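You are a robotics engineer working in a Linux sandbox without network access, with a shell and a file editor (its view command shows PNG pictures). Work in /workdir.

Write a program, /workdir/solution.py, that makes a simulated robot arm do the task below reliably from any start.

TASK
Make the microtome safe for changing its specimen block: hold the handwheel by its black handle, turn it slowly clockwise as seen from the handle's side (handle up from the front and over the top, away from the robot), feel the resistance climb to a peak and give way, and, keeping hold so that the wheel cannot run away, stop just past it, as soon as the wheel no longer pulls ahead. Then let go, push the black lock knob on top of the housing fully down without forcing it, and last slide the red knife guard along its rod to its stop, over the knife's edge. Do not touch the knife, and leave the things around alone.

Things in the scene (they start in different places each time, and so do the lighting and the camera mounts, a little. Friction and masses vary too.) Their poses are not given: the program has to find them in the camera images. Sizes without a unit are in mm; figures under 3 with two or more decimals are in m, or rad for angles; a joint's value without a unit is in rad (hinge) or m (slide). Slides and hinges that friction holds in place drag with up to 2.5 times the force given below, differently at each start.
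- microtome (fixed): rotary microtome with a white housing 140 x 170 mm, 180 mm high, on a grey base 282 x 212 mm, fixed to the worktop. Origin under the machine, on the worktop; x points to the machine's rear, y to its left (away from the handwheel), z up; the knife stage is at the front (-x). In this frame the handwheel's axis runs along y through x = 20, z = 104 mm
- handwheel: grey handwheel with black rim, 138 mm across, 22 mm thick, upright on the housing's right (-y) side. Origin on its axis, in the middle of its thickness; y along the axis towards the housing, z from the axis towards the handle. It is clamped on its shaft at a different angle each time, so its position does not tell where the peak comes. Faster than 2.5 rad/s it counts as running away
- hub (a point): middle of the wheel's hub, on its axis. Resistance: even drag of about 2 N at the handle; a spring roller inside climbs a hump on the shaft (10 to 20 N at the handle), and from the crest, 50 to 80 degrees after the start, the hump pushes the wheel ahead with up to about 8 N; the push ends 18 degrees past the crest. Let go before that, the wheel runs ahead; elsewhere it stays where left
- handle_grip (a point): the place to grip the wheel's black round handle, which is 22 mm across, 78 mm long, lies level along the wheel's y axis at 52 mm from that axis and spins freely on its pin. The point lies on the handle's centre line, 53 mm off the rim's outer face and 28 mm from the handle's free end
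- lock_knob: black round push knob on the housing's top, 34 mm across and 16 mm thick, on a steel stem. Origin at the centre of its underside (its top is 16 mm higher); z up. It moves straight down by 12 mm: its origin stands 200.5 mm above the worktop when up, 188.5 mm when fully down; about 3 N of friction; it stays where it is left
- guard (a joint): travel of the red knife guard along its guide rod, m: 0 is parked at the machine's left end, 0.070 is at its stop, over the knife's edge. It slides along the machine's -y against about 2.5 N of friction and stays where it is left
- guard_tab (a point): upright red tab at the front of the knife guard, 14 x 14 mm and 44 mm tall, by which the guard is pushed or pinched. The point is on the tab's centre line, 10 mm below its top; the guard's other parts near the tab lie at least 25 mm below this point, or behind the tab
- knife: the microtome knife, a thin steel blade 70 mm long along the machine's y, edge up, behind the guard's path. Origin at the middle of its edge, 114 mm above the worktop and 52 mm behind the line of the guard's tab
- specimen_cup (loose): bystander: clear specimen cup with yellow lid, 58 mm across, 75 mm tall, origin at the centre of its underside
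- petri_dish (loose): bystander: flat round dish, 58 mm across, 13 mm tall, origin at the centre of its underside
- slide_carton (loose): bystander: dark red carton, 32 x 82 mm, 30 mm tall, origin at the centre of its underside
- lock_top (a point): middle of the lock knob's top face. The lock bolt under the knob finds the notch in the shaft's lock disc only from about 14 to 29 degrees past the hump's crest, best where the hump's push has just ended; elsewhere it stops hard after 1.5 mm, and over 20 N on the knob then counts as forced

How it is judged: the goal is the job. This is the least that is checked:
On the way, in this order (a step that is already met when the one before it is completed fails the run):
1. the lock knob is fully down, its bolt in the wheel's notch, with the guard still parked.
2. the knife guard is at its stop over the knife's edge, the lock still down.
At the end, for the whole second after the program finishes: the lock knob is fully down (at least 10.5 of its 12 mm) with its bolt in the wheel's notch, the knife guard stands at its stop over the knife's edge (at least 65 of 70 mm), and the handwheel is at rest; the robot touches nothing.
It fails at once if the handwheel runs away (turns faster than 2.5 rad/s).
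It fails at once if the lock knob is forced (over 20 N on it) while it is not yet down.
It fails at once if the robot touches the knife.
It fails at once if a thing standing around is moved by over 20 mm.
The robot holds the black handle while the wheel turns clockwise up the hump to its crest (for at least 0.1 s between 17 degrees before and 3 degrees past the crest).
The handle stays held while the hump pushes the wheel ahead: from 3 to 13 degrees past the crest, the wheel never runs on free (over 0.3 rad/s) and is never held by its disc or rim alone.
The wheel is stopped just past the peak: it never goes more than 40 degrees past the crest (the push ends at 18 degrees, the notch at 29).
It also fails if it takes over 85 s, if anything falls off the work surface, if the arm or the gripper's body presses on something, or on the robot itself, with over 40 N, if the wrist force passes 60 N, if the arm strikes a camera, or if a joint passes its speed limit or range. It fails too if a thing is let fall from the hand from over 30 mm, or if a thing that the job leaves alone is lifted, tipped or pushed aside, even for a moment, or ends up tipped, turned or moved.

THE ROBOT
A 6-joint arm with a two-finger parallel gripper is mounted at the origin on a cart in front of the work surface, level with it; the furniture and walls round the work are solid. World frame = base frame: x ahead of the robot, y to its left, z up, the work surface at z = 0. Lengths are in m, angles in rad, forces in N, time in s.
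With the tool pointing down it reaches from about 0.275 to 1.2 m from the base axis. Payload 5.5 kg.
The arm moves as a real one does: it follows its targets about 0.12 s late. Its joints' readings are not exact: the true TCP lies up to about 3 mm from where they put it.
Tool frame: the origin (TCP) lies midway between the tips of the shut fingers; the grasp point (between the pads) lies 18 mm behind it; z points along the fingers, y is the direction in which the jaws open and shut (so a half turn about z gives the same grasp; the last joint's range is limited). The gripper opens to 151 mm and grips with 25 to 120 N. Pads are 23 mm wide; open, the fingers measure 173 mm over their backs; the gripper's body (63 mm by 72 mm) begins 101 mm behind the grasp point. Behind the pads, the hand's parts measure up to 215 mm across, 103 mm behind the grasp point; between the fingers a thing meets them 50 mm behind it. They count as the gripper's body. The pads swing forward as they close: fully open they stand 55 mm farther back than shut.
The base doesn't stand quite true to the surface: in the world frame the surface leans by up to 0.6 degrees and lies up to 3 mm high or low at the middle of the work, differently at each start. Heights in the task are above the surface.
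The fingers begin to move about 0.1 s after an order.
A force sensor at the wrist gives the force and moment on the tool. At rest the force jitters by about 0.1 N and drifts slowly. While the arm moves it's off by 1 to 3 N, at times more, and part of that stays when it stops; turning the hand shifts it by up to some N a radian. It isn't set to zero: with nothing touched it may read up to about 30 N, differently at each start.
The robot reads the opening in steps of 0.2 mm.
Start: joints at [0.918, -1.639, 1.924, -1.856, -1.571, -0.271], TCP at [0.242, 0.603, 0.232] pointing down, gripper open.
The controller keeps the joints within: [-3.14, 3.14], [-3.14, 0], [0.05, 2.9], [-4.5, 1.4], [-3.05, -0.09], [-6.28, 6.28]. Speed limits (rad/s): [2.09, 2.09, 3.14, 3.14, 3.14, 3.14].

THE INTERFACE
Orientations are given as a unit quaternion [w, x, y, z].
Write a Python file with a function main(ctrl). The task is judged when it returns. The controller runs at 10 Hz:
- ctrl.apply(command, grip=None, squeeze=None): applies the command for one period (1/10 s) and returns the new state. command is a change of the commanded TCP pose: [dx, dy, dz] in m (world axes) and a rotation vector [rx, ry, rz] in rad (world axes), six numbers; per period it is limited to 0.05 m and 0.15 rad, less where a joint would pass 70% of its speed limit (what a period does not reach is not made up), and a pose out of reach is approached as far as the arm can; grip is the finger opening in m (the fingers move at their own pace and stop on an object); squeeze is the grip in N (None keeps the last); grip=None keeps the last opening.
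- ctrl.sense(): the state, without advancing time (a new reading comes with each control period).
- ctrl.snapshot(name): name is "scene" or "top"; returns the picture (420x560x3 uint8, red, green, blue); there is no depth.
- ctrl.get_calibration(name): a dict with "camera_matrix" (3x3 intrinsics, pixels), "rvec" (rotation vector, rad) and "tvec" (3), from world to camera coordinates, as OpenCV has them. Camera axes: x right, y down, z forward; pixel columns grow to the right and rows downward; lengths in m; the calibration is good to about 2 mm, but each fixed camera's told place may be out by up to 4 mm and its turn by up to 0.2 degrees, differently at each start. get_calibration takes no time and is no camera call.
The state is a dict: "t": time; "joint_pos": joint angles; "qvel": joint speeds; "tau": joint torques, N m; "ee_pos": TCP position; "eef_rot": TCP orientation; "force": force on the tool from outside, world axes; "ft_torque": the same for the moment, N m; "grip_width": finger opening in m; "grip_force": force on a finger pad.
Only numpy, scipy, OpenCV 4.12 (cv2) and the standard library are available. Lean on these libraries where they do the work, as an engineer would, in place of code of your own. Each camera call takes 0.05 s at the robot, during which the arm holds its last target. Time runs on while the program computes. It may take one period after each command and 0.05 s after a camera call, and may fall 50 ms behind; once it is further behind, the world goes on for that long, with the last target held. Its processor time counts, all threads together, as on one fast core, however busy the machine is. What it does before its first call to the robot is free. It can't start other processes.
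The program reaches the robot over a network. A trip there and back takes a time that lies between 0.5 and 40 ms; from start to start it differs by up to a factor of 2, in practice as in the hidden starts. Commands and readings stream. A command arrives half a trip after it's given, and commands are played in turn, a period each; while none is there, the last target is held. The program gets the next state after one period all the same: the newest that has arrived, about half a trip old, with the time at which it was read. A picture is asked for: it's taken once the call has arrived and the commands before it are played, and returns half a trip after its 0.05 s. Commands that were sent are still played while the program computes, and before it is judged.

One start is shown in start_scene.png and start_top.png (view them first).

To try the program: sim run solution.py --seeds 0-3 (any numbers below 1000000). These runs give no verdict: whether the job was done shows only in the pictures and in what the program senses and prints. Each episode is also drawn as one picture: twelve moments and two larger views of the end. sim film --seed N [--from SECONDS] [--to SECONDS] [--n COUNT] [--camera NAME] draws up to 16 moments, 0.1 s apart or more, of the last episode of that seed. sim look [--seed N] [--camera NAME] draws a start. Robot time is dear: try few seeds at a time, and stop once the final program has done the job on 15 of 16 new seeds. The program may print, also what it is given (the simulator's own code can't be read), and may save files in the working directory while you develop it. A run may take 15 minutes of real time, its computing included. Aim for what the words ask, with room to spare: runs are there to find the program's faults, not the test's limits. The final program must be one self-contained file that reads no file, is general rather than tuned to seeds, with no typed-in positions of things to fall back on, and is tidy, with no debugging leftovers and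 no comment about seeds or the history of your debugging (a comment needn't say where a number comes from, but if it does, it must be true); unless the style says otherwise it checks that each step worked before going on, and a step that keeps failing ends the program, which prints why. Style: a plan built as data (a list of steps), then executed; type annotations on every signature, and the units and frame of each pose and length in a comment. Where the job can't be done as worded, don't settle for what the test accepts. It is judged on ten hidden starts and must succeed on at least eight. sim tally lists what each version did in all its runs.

View /workdir/start_scene.png

View /workdir/start_top.png

```bash
cd /workdir; ls -la; sim --help; sim run --help; sim look --help; sim film --help; nproc; python3 -c "import cv2,scipy,sys;print(cv2.__version__,scipy.__version__,sys.version)"; pip list 2>/dev/null
```

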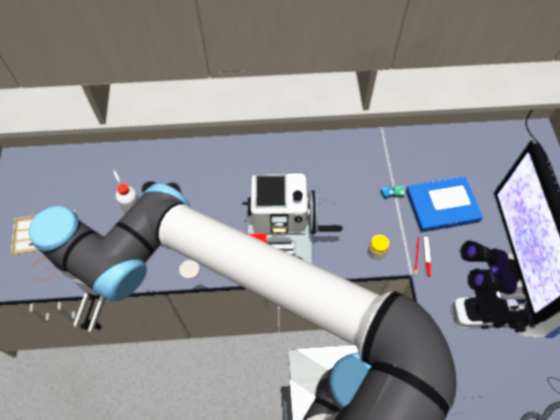

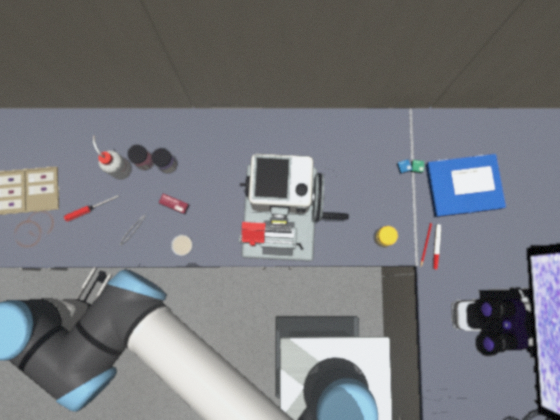

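```text
total 576
drwxr-xr-x  3 agent agent   4096 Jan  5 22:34 .
drwxr-xr-x 23 root  root    4096 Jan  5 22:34 ..
drwxr-xr-x  2 agent agent   4096 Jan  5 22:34 pics
-rw-r--r--  1 agent agent 238304 Jan  1  1970 start_scene.png
-rw-r--r--  1 agent agent 332333 Jan  1  1970 start_top.png
usage: sim [-h] {run,look,film,tally} ...

positional arguments:
  {run,look,film,tally}

options:
  -h, --help            show this help message and exit
usage: sim run [-h] [--seeds SEEDS] [--film] program

positional arguments:
  program

options:
  -h, --help     show this help message and exit
  --seeds SEEDS
  --film
usage: sim look [-h] [--seed SEED] [--camera CAMERA]

options:
  -h, --help       show this help message and exit
  --seed SEED
  --camera CAMERA
usage: sim film [-h] [--seed SEED] [--from START] [--to STOP] [--n N]
                [--camera CAMERA]

options:
  -h, --help       show this help message and exit
  --seed SEED
  --from START
  --to STOP
  --n N
  --camera CAMERA
4
4.12.0 1.16.1 3.13.15 (main, Aug  5 2026, 12:25:43) [GCC 15.3.0]
```

```bash
cd /workdir; for s in 1 2 3; do sim look --seed $s; done; ls pics
mkdir -p d; cat > probe.py <<'E'
import numpy as np, cv2, pickle, time
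def main(ctrl):
    s=ctrl.sense(); print(s)
    d={'s':s}
    for n in('scene','top'):
        d[n]=[ctrl.snapshot(n) for _ in range(4)]; d[n+'_c']=ctrl.get_calibration(n); print(d[n+'_c'])
    fn='d/p_%d.pkl'%(int(abs(d['top_c']['tvec'][0])*1e7)); print(fn)
    pickle.dump(d,open(fn,'wb'))
E
sim run probe.py --seeds 0-7
```

```text
picture: /workdir/pics/look_1.png
picture: /workdir/pics/look_2.png
picture: /workdir/pics/look_3.png
look_1.png
look_2.png
look_3.png
seed 0: ran (1.99 s)
  peaks (forces smoothed over 0.04 s; joint_speed as a share of its limit): {'wrist_N': 0.03, 'joint_speed': 0.0}
  printed:
    {'t': 0.0, 'joint_pos': array([ 0.91797255, -1.6387151 ,  1.92425242, -1.85628949, -1.57080016,
           -0.2710716 ]), 'qvel': array([ 1.40464091e-03, -9.45788910e-04, -2.80154339e-03, -1.50363297e-03,
           -2.42486417e-03, -6.12249686e-05]), 'tau': array([ 3.13963256e-03, -4.06802501e+01, -4.71035521e+01, -4.52355993e+00,
           -1.59977757e-02,  4.61108994e-03]), 'ee_pos': array([0.24219124, 0.60317594, 0.23198406]), 'eef_rot': array([ 8.83645895e-06,  8.28416287e-01,  5.60112894e-01, -2.03237922e-05]), 'force': array([  8.86964087,  17.11120741, -28.66533861]), 'ft_torque': array([ 0.41261263, -0.51967165, -0.18198593]), 'grip_force': 0.0, 'grip_width': 0.150822}
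    {'camera_matrix': array([[513.44498595,   0.        , 281.87339531],
           [  0.        , 513.44498595, 220.65227472],
           [  0.        ,   0.        ,   1.        ]]), 'rvec': array([ 1.82733321, -2.08092359,  0.48647622]), 'tvec': array([0.19711082, 0.47127686, 1.44159041])}
    {'camera_matrix': array([[487.00526572,   0.        , 283.7416601 ],
           [  0.        , 487.00526572, 218.21727197],
           [  0.        ,   0.        ,   1.        ]]), 'rvec': array([ 2.14444867, -2.13632454,  0.15988092]), 'tvec': array([0.1628134 , 0.52918723, 1.37489535])}
    d/p_1628133.pkl
seed 1: ran (1.88 s)
  peaks (forces smoothed over 0.04 s; joint_speed as a share of its limit): {'wrist_N': 0.04, 'joint_speed': 0.0}
  printed:
    {'t': 0.0, 'joint_pos': array([ 0.91800588, -1.63868465,  1.92420608, -1.85632273, -1.57079069,
           -0.27098337]), 'qvel': array([-0.00049142,  0.00063695, -0.00266753, -0.00051766,  0.00343084,
            0.00266958]), 'tau': array([-4.39693017e-01, -3.98815755e+01, -4.72509547e+01, -4.55241911e+00,
           -1.15610044e-02,  1.05468207e-02]), 'ee_pos': array([0.24219293, 0.60321874, 0.23199993]), 'eef_rot': array([-3.46119279e-06,  8.28431662e-01,  5.60090154e-01,  1.46337916e-06]), 'force': array([  2.56575677, -16.267155  ,  -7.39051871]), 'ft_torque': array([-0.17378986,  0.06810612, -0.20242978]), 'grip_force': 0.0, 'grip_width': 0.150822}
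    {'camera_matrix': array([[513.44498595,   0.        , 281.87339531],
           [  0.        , 513.44498595, 220.65227472],
           [  0.        ,   0.        ,   1.        ]]), 'rvec': array([ 1.87456151, -2.03856553,  0.50028292]), 'tvec': array([0.208516  , 0.51296469, 1.43313564])}
    {'camera_matrix': array([[487.00526572,   0.        , 283.7416601 ],
           [  0.        , 487.00526572, 218.21727197],
           [  0.        ,   0.        ,   1.        ]]), 'rvec': array([ 2.14258573, -2.18328576,  0.13777637]), 'tvec': array([0.15404647, 0.49365988, 1.38748977])}
    d/p_1540464.pkl
seed 2: ran (2.0 s)
  peaks (forces smoothed over 0.04 s; joint_speed as a share of its limit): {'wrist_N': 0.04, 'joint_speed': 0.0}
  printed:
    {'t': 0.0, 'joint_pos': array([ 0.9180506 , -1.63868336,  1.92422751, -1.85629267, -1.57082694,
           -0.27095674]), 'qvel': array([-0.0009397 , -0.00133648,  0.00197377,  0.0010566 ,  0.00189668,
           -0.00216081]), 'tau': array([ 1.03147237e-01, -4.08954514e+01, -4.70671519e+01, -4.51706496e+00,
           -1.31078914e-02, -8.18376237e-03]), 'ee_pos': array([0.24216291, 0.60320173, 0.2319812 ]), 'eef_rot': array([ 2.21143796e-05,  8.28426594e-01,  5.60097650e-01, -1.77976842e-05]), 'force': array([ -0.6625901 ,  -6.23617336, -24.58772114]), 'ft_torque': array([ 0.22818285,  0.32736887, -0.08841766]), 'grip_force': 0.0, 'grip_width': 0.150822}
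    {'camera_matrix': array([[513.44498595,   0.        , 281.87339531],
           [  0.        , 513.44498595, 220.65227472],
           [  0.        ,   0.        ,   1.        ]]), 'rvec': array([ 1.86331391, -2.04303435,  0.49924179]), 'tvec': array([0.18095013, 0.48687815, 1.44525812])}
    {'camera_matrix': array([[487.00526572,   0.        , 283.7416601 ],
           [  0.        , 487.00526572, 218.21727197],
           [  0.        ,   0.        ,   1.        ]]), 'rvec': array([ 2.10640309, -2.17023876,  0.14774935]), 'tvec': array([0.16759764, 0.50647274, 1.39798075])}
    d/p_1675976.pkl
seed 3: ran (1.87 s)
  peaks (forces smoothed over 0.04 s; joint_speed as a share of its limit): {'wrist_N': 0.04, 'joint_speed': 0.0}
  printed:
    {'t': 0.0, 'joint_pos': array([ 0.91801831, -1.63868944,  1.92419418, -1.85629629, -1.57074605,
           -0.27100089]), 'qvel': array([-0.00138325,  0.00164011,  0.0012106 ,  0.00087218,  0.00042745,
           -0.00181597]), 'tau': array([ 5.22412961e-01, -4.10557925e+01, -4.70400808e+01, -4.49849883e+00,
            2.07805414e-02, -1.66086499e-03]), 'ee_pos': array([0.24216874, 0.60322929, 0.2320077 ]), 'eef_rot': array([-2.30741315e-05,  8.28423273e-01,  5.60102562e-01, -1.02558214e-05]), 'force': array([ 8.06276426, -0.04648071,  0.7254958 ]), 'ft_torque': array([ 0.00022429, -0.10584463, -0.05184052]), 'grip_force': 0.0, 'grip_width': 0.150822}
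    {'camera_matrix': array([[513.44498595,   0.        , 281.87339531],
           [  0.        , 513.44498595, 220.65227472],
           [  0.        ,   0.        ,   1.        ]]), 'rvec': array([ 1.90775421, -1.99775032,  0.51339267]), 'tvec': array([0.18218014, 0.50023985, 1.43957272])}
    {'camera_matrix': array([[487.00526572,   0.        , 283.7416601 ],
           [  0.        , 487.00526572, 218.21727197],
           [  0.        ,   0.        ,   1.        ]]), 'rvec': array([ 2.12846403, -2.1563833 ,  0.14786462]), 'tvec': array([0.16069158, 0.50593115, 1.39198717])}
    d/p_1606915.pkl
seed 4: ran (1.91 s)
  peaks (forces smoothed over 0.04 s; joint_speed as a share of its limit): {'wrist_N': 0.03, 'joint_speed': 0.0}
  printed:
    {'t': 0.0, 'joint_pos': array([ 0.91801372, -1.63868327,  1.92421809, -1.85626971, -1.57078383,
           -0.27100333]), 'qvel': array([-0.0001358 ,  0.00092744, -0.00064027, -0.00155119, -0.00127353,
            0.00067288]), 'tau': array([-3.19951558e-01, -3.99435102e+01, -4.72516649e+01, -4.54836457e+00,
           -2.51680370e-02, -6.26252715e-03]), 'ee_pos': array([0.2421691 , 0.60320017, 0.23198467]), 'eef_rot': array([ 3.84280999e-06,  8.28423876e-01,  5.60101669e-01, -3.11126853e-05]), 'force': array([-20.05045785,  -1.66418857,  -6.07231502]), 'ft_torque': array([ 0.01847906,  0.62468521, -0.22380785]), 'grip_force': 0.0, 'grip_width': 0.150822}
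    {'camera_matrix': array([[513.44498595,   0.        , 281.87339531],
           [  0.        , 513.44498595, 220.65227472],
           [  0.        ,   0.        ,   1.        ]]), 'rvec': array([ 1.86779835, -2.06486391,  0.50414774]), 'tvec': array([0.19661574, 0.4995559 , 1.46346582])}
    {'camera_matrix': array([[487.00526572,   0.        , 283.7416601 ],
           [  0.        , 487.00526572, 218.21727197],
           [  0.        ,   0.        ,   1.        ]]), 'rvec': array([ 2.11459068, -2.18085258,  0.16945905]), 'tvec': array([0.15811691, 0.53020175, 1.37325374])}
    d/p_1581169.pkl
seed 5: ran (1.94 s)
  peaks (forces smoothed over 0.04 s; joint_speed as a share of its limit): {'wrist_N': 0.04, 'joint_speed': 0.0}
  printed:
    {'t': 0.0, 'joint_pos': array([ 0.91802078, -1.63871846,  1.92420944, -1.85634733, -1.57077739,
           -0.27104509]), 'qvel': array([ 9.40183723e-04,  3.32451471e-03, -1.49755303e-03, -2.25770168e-03,
            9.13412582e-04, -5.41378814e-05]), 'tau': array([ 9.14775781e-03, -4.09327435e+01, -4.70782607e+01, -4.50631154e+00,
           -3.37322004e-02,  5.29129512e-03]), 'ee_pos': array([0.24218349, 0.60323052, 0.23202181]), 'eef_rot': array([-1.85184879e-05,  8.28410202e-01,  5.60121895e-01,  2.54468275e-05]), 'force': array([  3.94212499, -20.13585109,  -3.9275855 ]), 'ft_torque': array([-1.20780409, -0.40009186,  0.83347499]), 'grip_force': 0.0, 'grip_width': 0.150822}
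    {'camera_matrix': array([[513.44498595,   0.        , 281.87339531],
           [  0.        , 513.44498595, 220.65227472],
           [  0.        ,   0.        ,   1.        ]]), 'rvec': array([ 1.83727327, -2.04304373,  0.51233274]), 'tvec': array([0.2152666 , 0.51605395, 1.42464711])}
    {'camera_matrix': array([[487.00526572,   0.        , 283.7416601 ],
           [  0.        , 487.00526572, 218.21727197],
           [  0.        ,   0.        ,   1.        ]]), 'rvec': array([ 2.11515364, -2.15564325,  0.16433231]), 'tvec': array([0.15876357, 0.51665117, 1.39475574])}
    d/p_1587635.pkl
seed 6: ran (1.93 s)
  peaks (forces smoothed over 0.04 s; joint_speed as a share of its limit): {'wrist_N': 0.04, 'joint_speed': 0.0}
  printed:
    {'t': 0.0, 'joint_pos': array([ 0.91796956, -1.63872396,  1.9242081 , -1.85631067, -1.57083799,
           -0.27096243]), 'qvel': array([-0.00170264,  0.0027664 ,  0.00082769, -0.0019743 , -0.00074759,
            0.00078318]), 'tau': array([-3.79024937e-01, -4.01107199e+01, -4.72183945e+01, -4.53124722e+00,
           -1.40625117e-02,  5.04358417e-03]), 'ee_pos': array([0.24222502, 0.60319213, 0.23202175]), 'eef_rot': array([1.49503042e-05, 8.28447696e-01, 5.60066438e-01, 2.09429566e-05]), 'force': array([-8.95835126, 22.75050731,  2.53781608]), 'ft_torque': array([0.59203959, 0.21546386, 0.12164552]), 'grip_force': 0.0, 'grip_width': 0.150822}
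    {'camera_matrix': array([[513.44498595,   0.        , 281.87339531],
           [  0.        , 513.44498595, 220.65227472],
           [  0.        ,   0.        ,   1.        ]]), 'rvec': array([ 1.83748855, -2.07838916,  0.49599411]), 'tvec': array([0.2184258 , 0.50819312, 1.4581745 ])}
    {'camera_matrix': array([[487.00526572,   0.        , 283.7416601 ],
           [  0.        , 487.00526572, 218.21727197],
           [  0.        ,   0.        ,   1.        ]]), 'rvec': array([ 2.17163325, -2.12310502,  0.14139987]), 'tvec': array([0.13245601, 0.51053433, 1.40714529])}
    d/p_1324560.pkl
seed 7: ran (1.91 s)
  peaks (forces smoothed over 0.04 s; joint_speed as a share of its limit): {'wrist_N': 0.04, 'joint_speed': 0.0}
  printed:
    {'t': 0.0, 'joint_pos': array([ 0.91798174, -1.63868201,  1.92420128, -1.85636009, -1.57078349,
           -0.27103432]), 'qvel': array([-0.0011927 ,  0.00018079, -0.00043405,  0.001104  ,  0.00217836,
           -0.00199294]), 'tau': array([ 2.64147606e-01, -4.11147344e+01, -4.70338143e+01, -4.48206707e+00,
           -1.62586647e-02, -1.58032978e-02]), 'ee_pos': array([0.24221599, 0.60322875, 0.23200596]), 'eef_rot': array([-1.31561411e-05,  8.28424153e-01,  5.60101260e-01,  1.90504613e-05]), 'force': array([  4.77735959, -15.9818111 ,   1.77727229]), 'ft_torque': array([-0.33979054, -0.10405533,  0.00138382]), 'grip_force': 0.0, 'grip_width': 0.150822}
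    {'camera_matrix': array([[513.44498595,   0.        , 281.87339531],
           [  0.        , 513.44498595, 220.65227472],
           [  0.        ,   0.        ,   1.        ]]), 'rvec': array([ 1.82361645, -2.04478631,  0.52202853]), 'tvec': array([0.19196125, 0.50477371, 1.42761001])}
    {'camera_matrix': array([[487.00526572,   0.        , 283.7416601 ],
           [  0.        , 487.00526572, 218.21727197],
           [  0.        ,   0.        ,   1.        ]]), 'rvec': array([ 2.14124405, -2.17456496,  0.16945358]), 'tvec': array([0.13499627, 0.50309456, 1.37720006])}
    d/p_1349962.pkl
8 run
```

```bash
cd /workdir; cat > v1.py <<'E'
import pickle,numpy as np,cv2
fs=[1628133,1540464,1675976,1606915,1581169,1587635,1324560,1349962]
import shutil
for i,f in enumerate(fs): shutil.copy(f'd/p_{f}.pkl',f'd/s{i}.pkl')
for cam in('top','scene'):
    T=[]
    for i in range(8):
        d=pickle.load(open(f'd/s{i}.pkl','rb'))
        im=np.mean(d[cam],0).astype(np.uint8)[:,:,::-1]
        c=d[cam+'_c'];R=cv2.Rodrigues(c['rvec'])[0];print(cam,-R.T@c['tvec'],np.std(np.array(d[cam],float),0).mean())
        T.append(cv2.resize(im[130:290,210:370],None,fx=3,fy=3,interpolation=cv2.INTER_CUBIC))
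    cv2.imwrite(f'pics/m_{cam}.png',np.vstack([np.hstack(T[:4]),np.hstack(T[4:])]))
E
python3 v1.py; ls pics
```

View /workdir/pics/m_top.png

View /workdir/pics/look_1.png

```text
top [0.31330986 0.15940382 1.43989996] 1.3181808303235556
top [0.32719188 0.15675827 1.43559415] 1.3612844249378886
top [0.29725913 0.13927188 1.459861  ] 1.336591788587331
top [0.30087695 0.14466728 1.45188182] 1.333624449110923
top [0.32551015 0.15699824 1.43573513] 1.3362038334699644
top [0.29115391 0.14246477 1.46027773] 1.3696801379223824
top [0.30997046 0.13324986 1.4643806 ] 1.3987563828157912
top [0.31042891 0.1543368  1.43102137] 1.4444345339553195
scene [-0.22180216  0.19487589  1.50065474] 0.285956893548275
scene [-0.19429262  0.22185225  1.50782009] 0.2798312676322138
scene [-0.22874146  0.1908569   1.50659062] 0.2893235216672713
scene [-0.23215169  0.20819941  1.50284987] 0.29405401421467103
scene [-0.20151717  0.22664736  1.52904148] 0.28755391982828504
scene [-0.21583808  0.21673614  1.49956998] 0.28469080375478556
scene [-0.19392182  0.22675984  1.53075709] 0.28597553930482617
scene [-0.24246117  0.19610508  1.49414568] 0.28013142954496645
look_1.png
look_2.png
look_3.png
m_scene.png
m_top.png
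```

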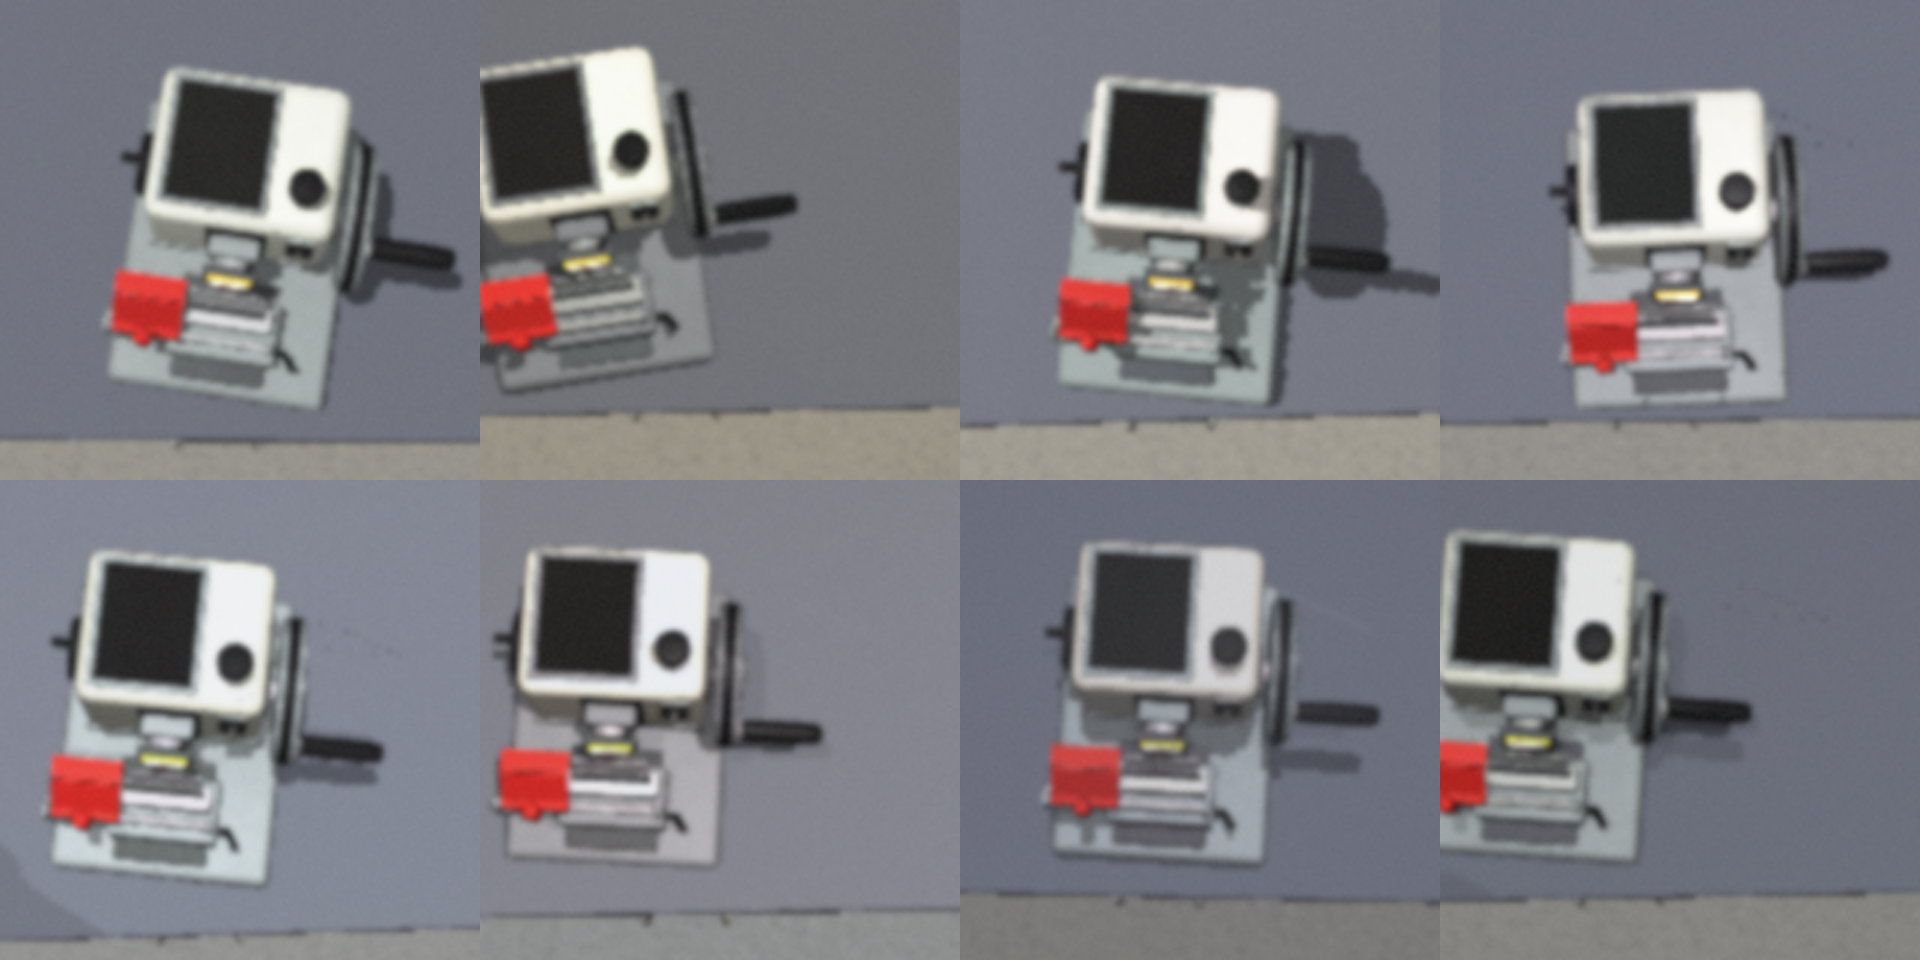

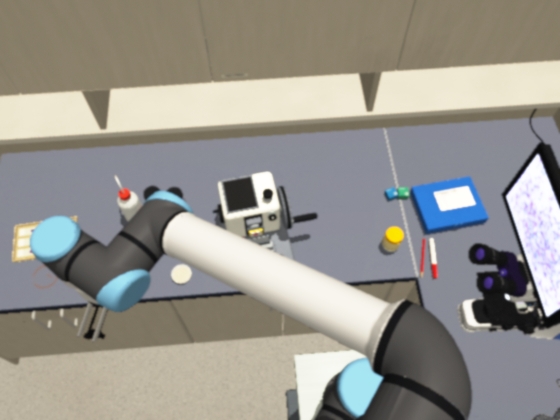

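View /workdir/pics/m_scene.png

```bash
cd /workdir; sim look --seed 0 --camera xx; sim film --seed 0 --n 2; ls pics . ; sim tally
```

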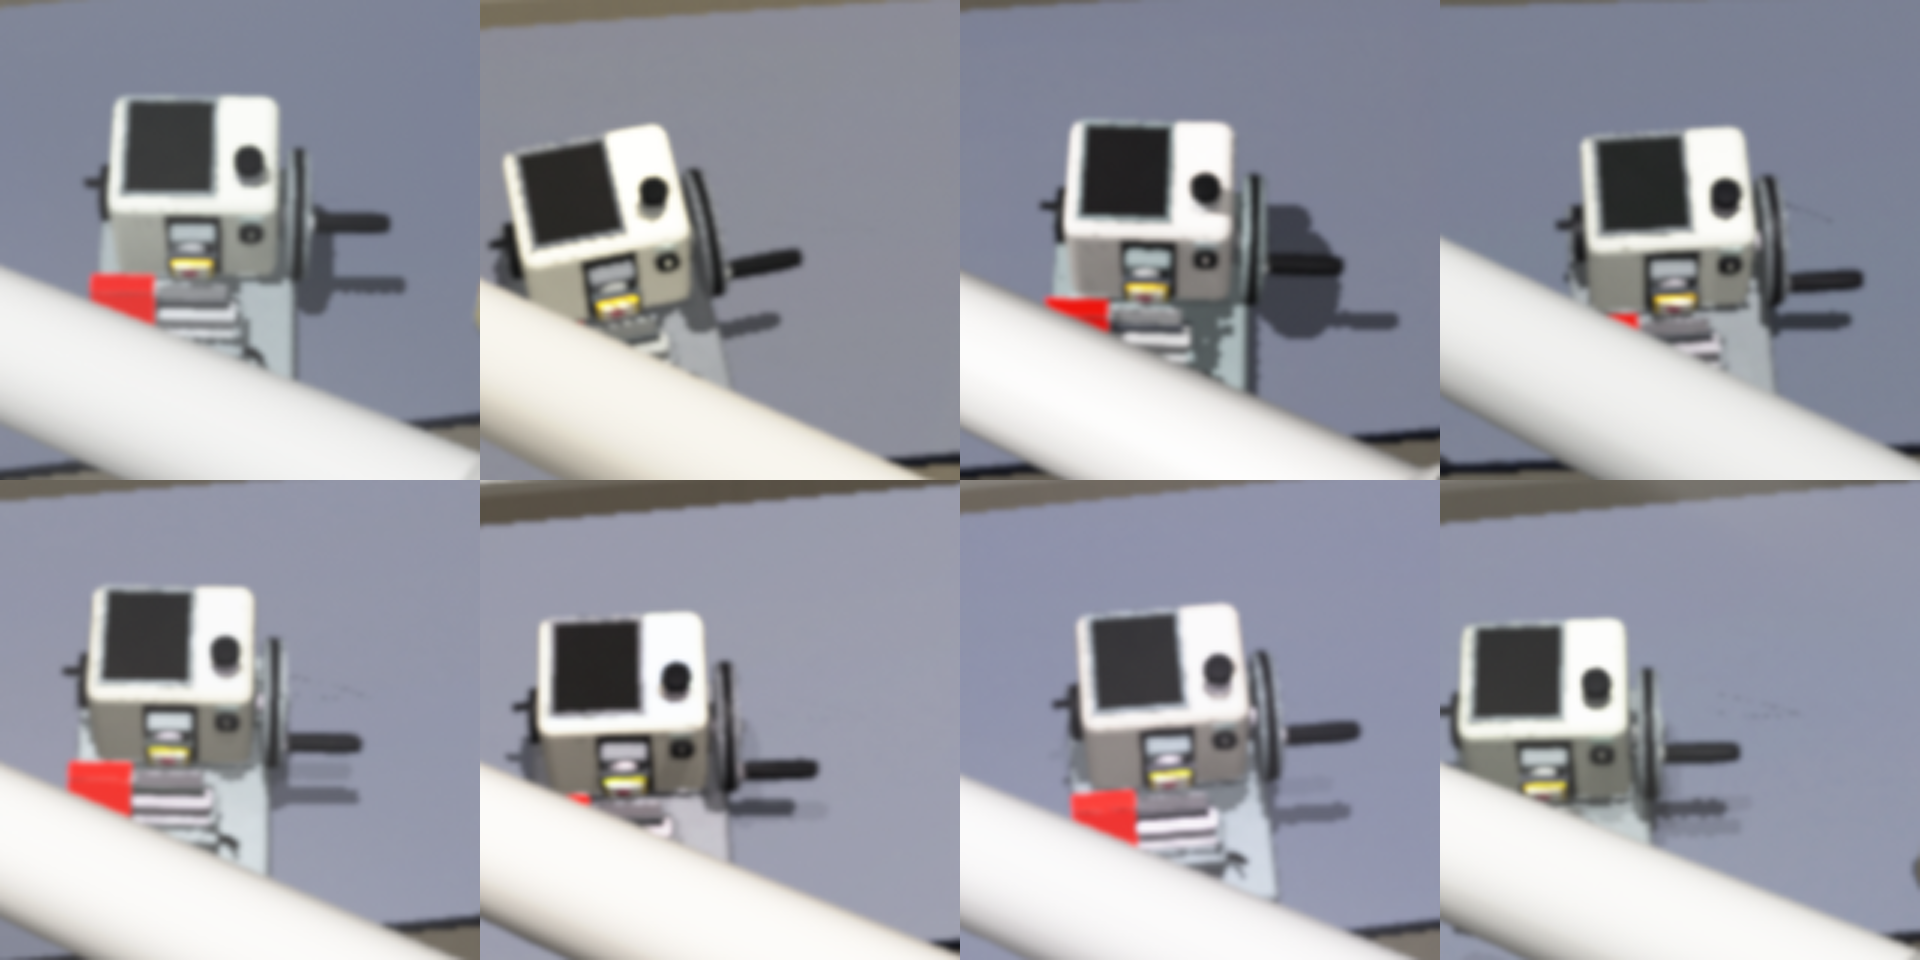

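```text
picture: /workdir/pics/part_0_0.png
.:
d
pics
probe.py
start_scene.png
start_top.png
v1.py

pics:
look_1.png
look_2.png
look_3.png
m_scene.png
m_top.png
part_0_0.png
version 1, probe.py: 8 runs, on seeds 0-7; peak wrist force 0 N, highest fall 0 mm, largest shift of a thing to be left alone 0 mm
The program as it stands hasn't run.
refused: cameras: scene, top
```

```bash
cd /workdir; cat > v2.py <<'E'
import pickle,numpy as np,cv2
from scipy.spatial.transform import Rotation as Ro
def proj(c,P):
    R=cv2.Rodrigues(c['rvec'])[0];q=(P@R.T+c['tvec'])@c['camera_matrix'].T;return q[...,:2]/q[...,2:]
def rect(im,c,z,o,yaw,xs,ys):
    X,Y=np.meshgrid(xs,ys,indexing='ij');P=np.stack([X,Y,0*X+z],-1)@Ro.from_euler('z',yaw).as_matrix().T+[o[0],o[1],0]
    u=proj(c,P).astype(np.float32);return cv2.remap(im,u[...,0],u[...,1],cv2.INTER_CUBIC)
def pose(im,c):
    xs=np.arange(.3,.85,.0005);ys=np.arange(-.1,.5,.0005)
    g=rect(im,c,.18,(0,0),0,xs,ys).mean(2)
    w=np.percentile(g,99)
    m=(g>.8*w).astype(np.uint8)
    cs,_=cv2.findContours(m,cv2.RETR_EXTERNAL,cv2.CHAIN_APPROX_NONE)
    best=None
    dk=(g<0.3*w).astype(np.uint8);dk=cv2.morphologyEx(dk,cv2.MORPH_OPEN,np.ones((15,15)))
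    for k in cv2.findContours(dk,cv2.RETR_EXTERNAL,cv2.CHAIN_APPROX_NONE)[0]:
        r=cv2.minAreaRect(k);s=sorted(r[1])
        if 140<s[0]<200 and 180<s[1]<250: best=r
    (cy,cx),s,a=best;a=(a+45)%90-45
    return np.array([xs[0]+cx*.0005,ys[0]+cy*.0005]),-np.radians(a),np.array(s)/2
if __name__=='__main__':
  out=[]
  for cam in('top','scene'):
    A={.18:[],.12:[]}
    for i in range(8):
        d=pickle.load(open(f'd/s{i}.pkl','rb'));im=np.mean(d[cam],0).astype(np.float32);c=d[cam+'_c']
        o,yaw,s=pose(im,c);print(cam,i,o,np.degrees(yaw),s)
        for z in A:A[z].append(rect(im,c,z,o,yaw,np.arange(.1,-.25,-.0004),np.arange(.1,-.26,-.0004)))
    out.append(np.mean(A[.18],0))
  o=np.hstack(out).clip(0,255).astype(np.uint8)[:,:,::-1].copy()
  cv2.imwrite('pics/r.png',o)
  def fk(q,d,a):
    T=np.eye(4)
    for qi,di,ai,al in zip(q,d,a,[np.pi/2,0,0,np.pi/2,-np.pi/2,0]):
        c,s,ca,sa=np.cos(qi),np.sin(qi),np.cos(al),np.sin(al)
        T=T@np.array([[c,-s*ca,s*sa,ai*c],[s,c*ca,-c*sa,ai*s],[0,sa,ca,di],[0,0,0,1]])
    return T
  print(fk(d['s']['joint_pos'],[.1807,0,0,.17415,.11985,.11655],[0,-.6127,-.57155,0,0,0]))
  print(Ro.from_quat(d['s']['eef_rot'],scalar_first=True).as_matrix())
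E
python3 v2.py
```

View /workdir/pics/r.png

```text
top 0 [0.51293105 0.00217241] -23.198591232299805 [ 93.8841095 103.6007843]
top 1 [0.59799713 0.28863522] 7.549415588378907 [104.05997467  84.9260788 ]
top 2 [0.59664871 0.17266257] -7.057846546173096 [ 83.42965698 103.13632202]
top 3 [0.5795  0.16825] -0.0 [103.   83.5]
top 4 [0.62432285 0.20574054] -7.386042594909668 [ 82.04502869 101.95253754]
top 5 [0.61806107 0.25103113] -3.308213472366333 [ 83.36373901 103.34482574]
top 6 [0.60856116 0.18347794] -2.02732253074646 [80.49382782 99.85780334]
top 7 [0.61185147 0.26481909] -4.39870548248291 [ 84.28945923 104.6523819 ]
scene 0 [0.61069897 0.1666557 ] -8.426968574523926 [80.38194275 99.04857635]
scene 1 [0.60307437 0.28669751] 7.66680145263672 [102.94642639  82.93462372]
scene 2 [0.59239233 0.17838846] -7.125016689300537 [ 82.97923279 103.010849  ]
scene 3 [0.58193594 0.17033813] 1.0230331420898438 [104.0459137   83.04032898]
scene 4 [0.62840002 0.20645004] -7.125016689300537 [80.12643433 99.28980255]
scene 5 [0.62247632 0.25233563] -3.8460302352905273 [ 82.32258606 102.49972534]
scene 6 [0.61341385 0.18551239] -1.8357746601104739 [79.92050171 99.16062927]
scene 7 [0.6095629 0.2650665] -5.5275397300720215 [ 81.40999603 100.70694733]
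[[-9.28002825e-01  3.72573156e-01 -1.68261821e-05 -2.42333873e-01]
 [ 3.72573157e-01  9.28002824e-01 -4.31381049e-05 -6.03623871e-01]
 [-4.57355415e-07 -4.63012670e-05 -9.99999999e-01  5.14463729e-01]
 [ 0.00000000e+00  0.00000000e+00  0.00000000e+00  1.00000000e+00]]
[[ 3.72573156e-01  9.28002825e-01  1.68261821e-05]
 [ 9.28002824e-01 -3.72573157e-01  4.31381049e-05]
 [ 4.63012670e-05 -4.57355415e-07 -9.99999999e-01]]
```

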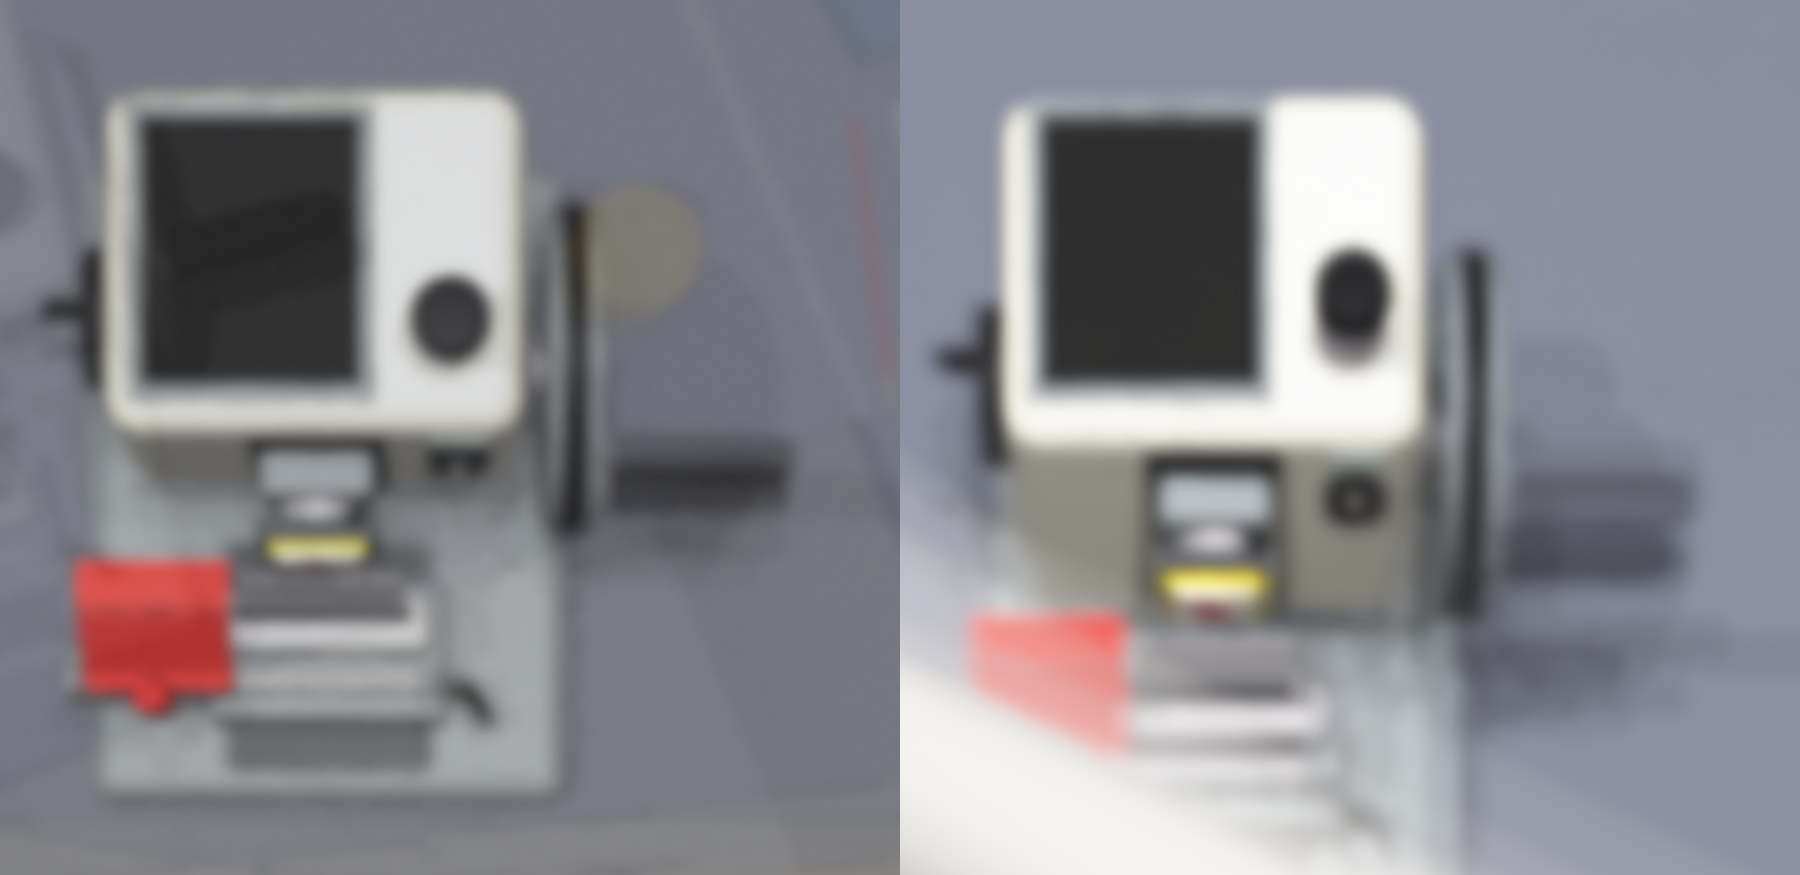

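```bash
cd /workdir; cat > probe.py <<'E'
import numpy as np, cv2, pickle, time
from scipy.spatial.transform import Rotation as Ro
def main(ctrl):
    s=ctrl.sense(); p0=s['ee_pos'];p=p0;a0=0
    for u in np.linspace(0,1,16)[1:]:
        a=.4*(3*u*u-2*u**3);q=Ro.from_euler('z',a).apply(p0)
        ctrl.apply([*(q-p),0,0,0]);p=q
    for _ in range(4): s=ctrl.apply([0]*6)
    d={'s':s}
    for n in('scene','top'):
        d[n]=[ctrl.snapshot(n) for _ in range(3)]; d[n+'_c']=ctrl.get_calibration(n)
    fn='d/q_%d.pkl'%(int(abs(d['top_c']['tvec'][0])*1e7)); print(fn)
    pickle.dump(d,open(fn,'wb'))
E
sim run probe.py --seeds 8-13 | tee log; i=8; for f in $(grep -o 'd/q_.*pkl' log); do cp $f d/s$i.pkl; i=$((i+1)); done
cat > v3.py <<'E'
from v2 import *
rows=[]
for cam in('top','scene'):
    T=[]
    for i in range(8,14):
        d=pickle.load(open(f'd/s{i}.pkl','rb'));im=np.mean(d[cam],0).astype(np.float32);c=d[cam+'_c']
        o,yaw,s=pose(np.mean(d['scene'],0).astype(np.float32),d['scene_c']);print(o,np.degrees(yaw))
        T.append(rect(im,c,.14,o,yaw,np.arange(.1,-.27,-.0006),np.arange(.07,-.11,-.0006)))
    rows.append(np.hstack(T))
cv2.imwrite('pics/r.png',np.vstack(rows).clip(0,255).astype(np.uint8)[:,:,::-1])
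cv2.imwrite('pics/a.png',cv2.resize(d['scene'][0][:,:,::-1],None,fx=2,fy=2))
E
python3 v3.py
```

View /workdir/pics/r.png

View /workdir/pics/a.png

```text
seed 8: ran (3.74 s)
  peaks (forces smoothed over 0.04 s; joint_speed as a share of its limit): {'wrist_N': 1.13, 'joint_speed': 0.19}
  printed:
    d/q_1561677.pkl
seed 9: ran (3.68 s)
  peaks (forces smoothed over 0.04 s; joint_speed as a share of its limit): {'wrist_N': 1.12, 'joint_speed': 0.19}
  printed:
    d/q_1635648.pkl
seed 10: ran (3.66 s)
  peaks (forces smoothed over 0.04 s; joint_speed as a share of its limit): {'wrist_N': 1.13, 'joint_speed': 0.19}
  printed:
    d/q_1443287.pkl
seed 11: ran (3.66 s)
  peaks (forces smoothed over 0.04 s; joint_speed as a share of its limit): {'wrist_N': 1.13, 'joint_speed': 0.19}
  printed:
    d/q_1498218.pkl
seed 12: ran (3.66 s)
  peaks (forces smoothed over 0.04 s; joint_speed as a share of its limit): {'wrist_N': 1.13, 'joint_speed': 0.19}
  printed:
    d/q_1319847.pkl
seed 13: ran (3.66 s)
  peaks (forces smoothed over 0.04 s; joint_speed as a share of its limit): {'wrist_N': 1.12, 'joint_speed': 0.19}
  printed:
    d/q_1695339.pkl
seed 8 drawn, picture: /workdir/pics/film_14_8.png
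seed 9 drawn, picture: /workdir/pics/film_14_9.png
seed 10 drawn, picture: /workdir/pics/film_14_10.png
seed 11 drawn, picture: /workdir/pics/film_14_11.png
seed 12 drawn, picture: /workdir/pics/film_14_12.png
seed 13 drawn, picture: /workdir/pics/film_14_13.png
6 run
[0.59926239 0.28739386] 4.5377655029296875
[0.61950522 0.18718796] 4.763648986816406
[0.63300781 0.16222873] -6.40435266494751
[0.57976596 0.20232126] -8.03571128845215
Traceback (most recent call last):
  File "/workdir/v3.py", line 7, in <module>
    o,yaw,s=pose(np.mean(d['scene'],0).astype(np.float32),d['scene_c']);print(o,np.degrees(yaw))
            ~~~~^^^^^^^^^^^^^^^^^^^^^^^^^^^^^^^^^^^^^^^^^^^^^^^^^^^^^^^
  File "/workdir/v2.py", line 19, in pose
    (cy,cx),s,a=best;a=(a+45)%90-45
    ^^^^^^^^^^^
TypeError: cannot unpack non-iterable NoneType object
```

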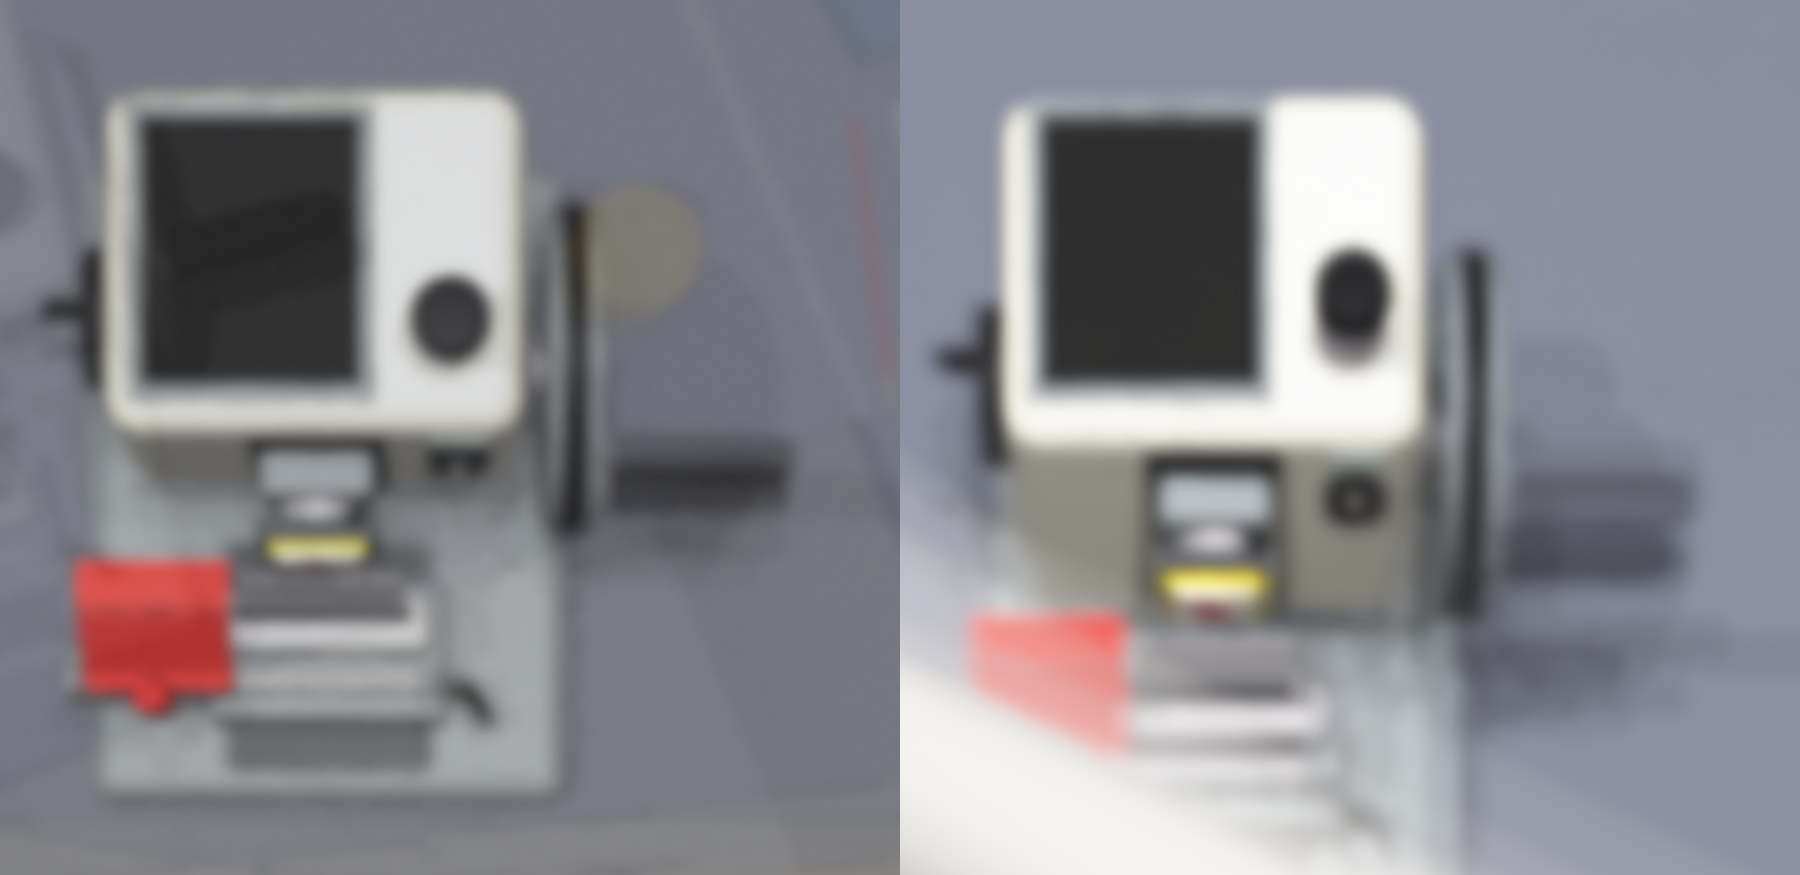

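```text
The path /workdir/pics/a.png does not exist. Please provide a valid path.
```

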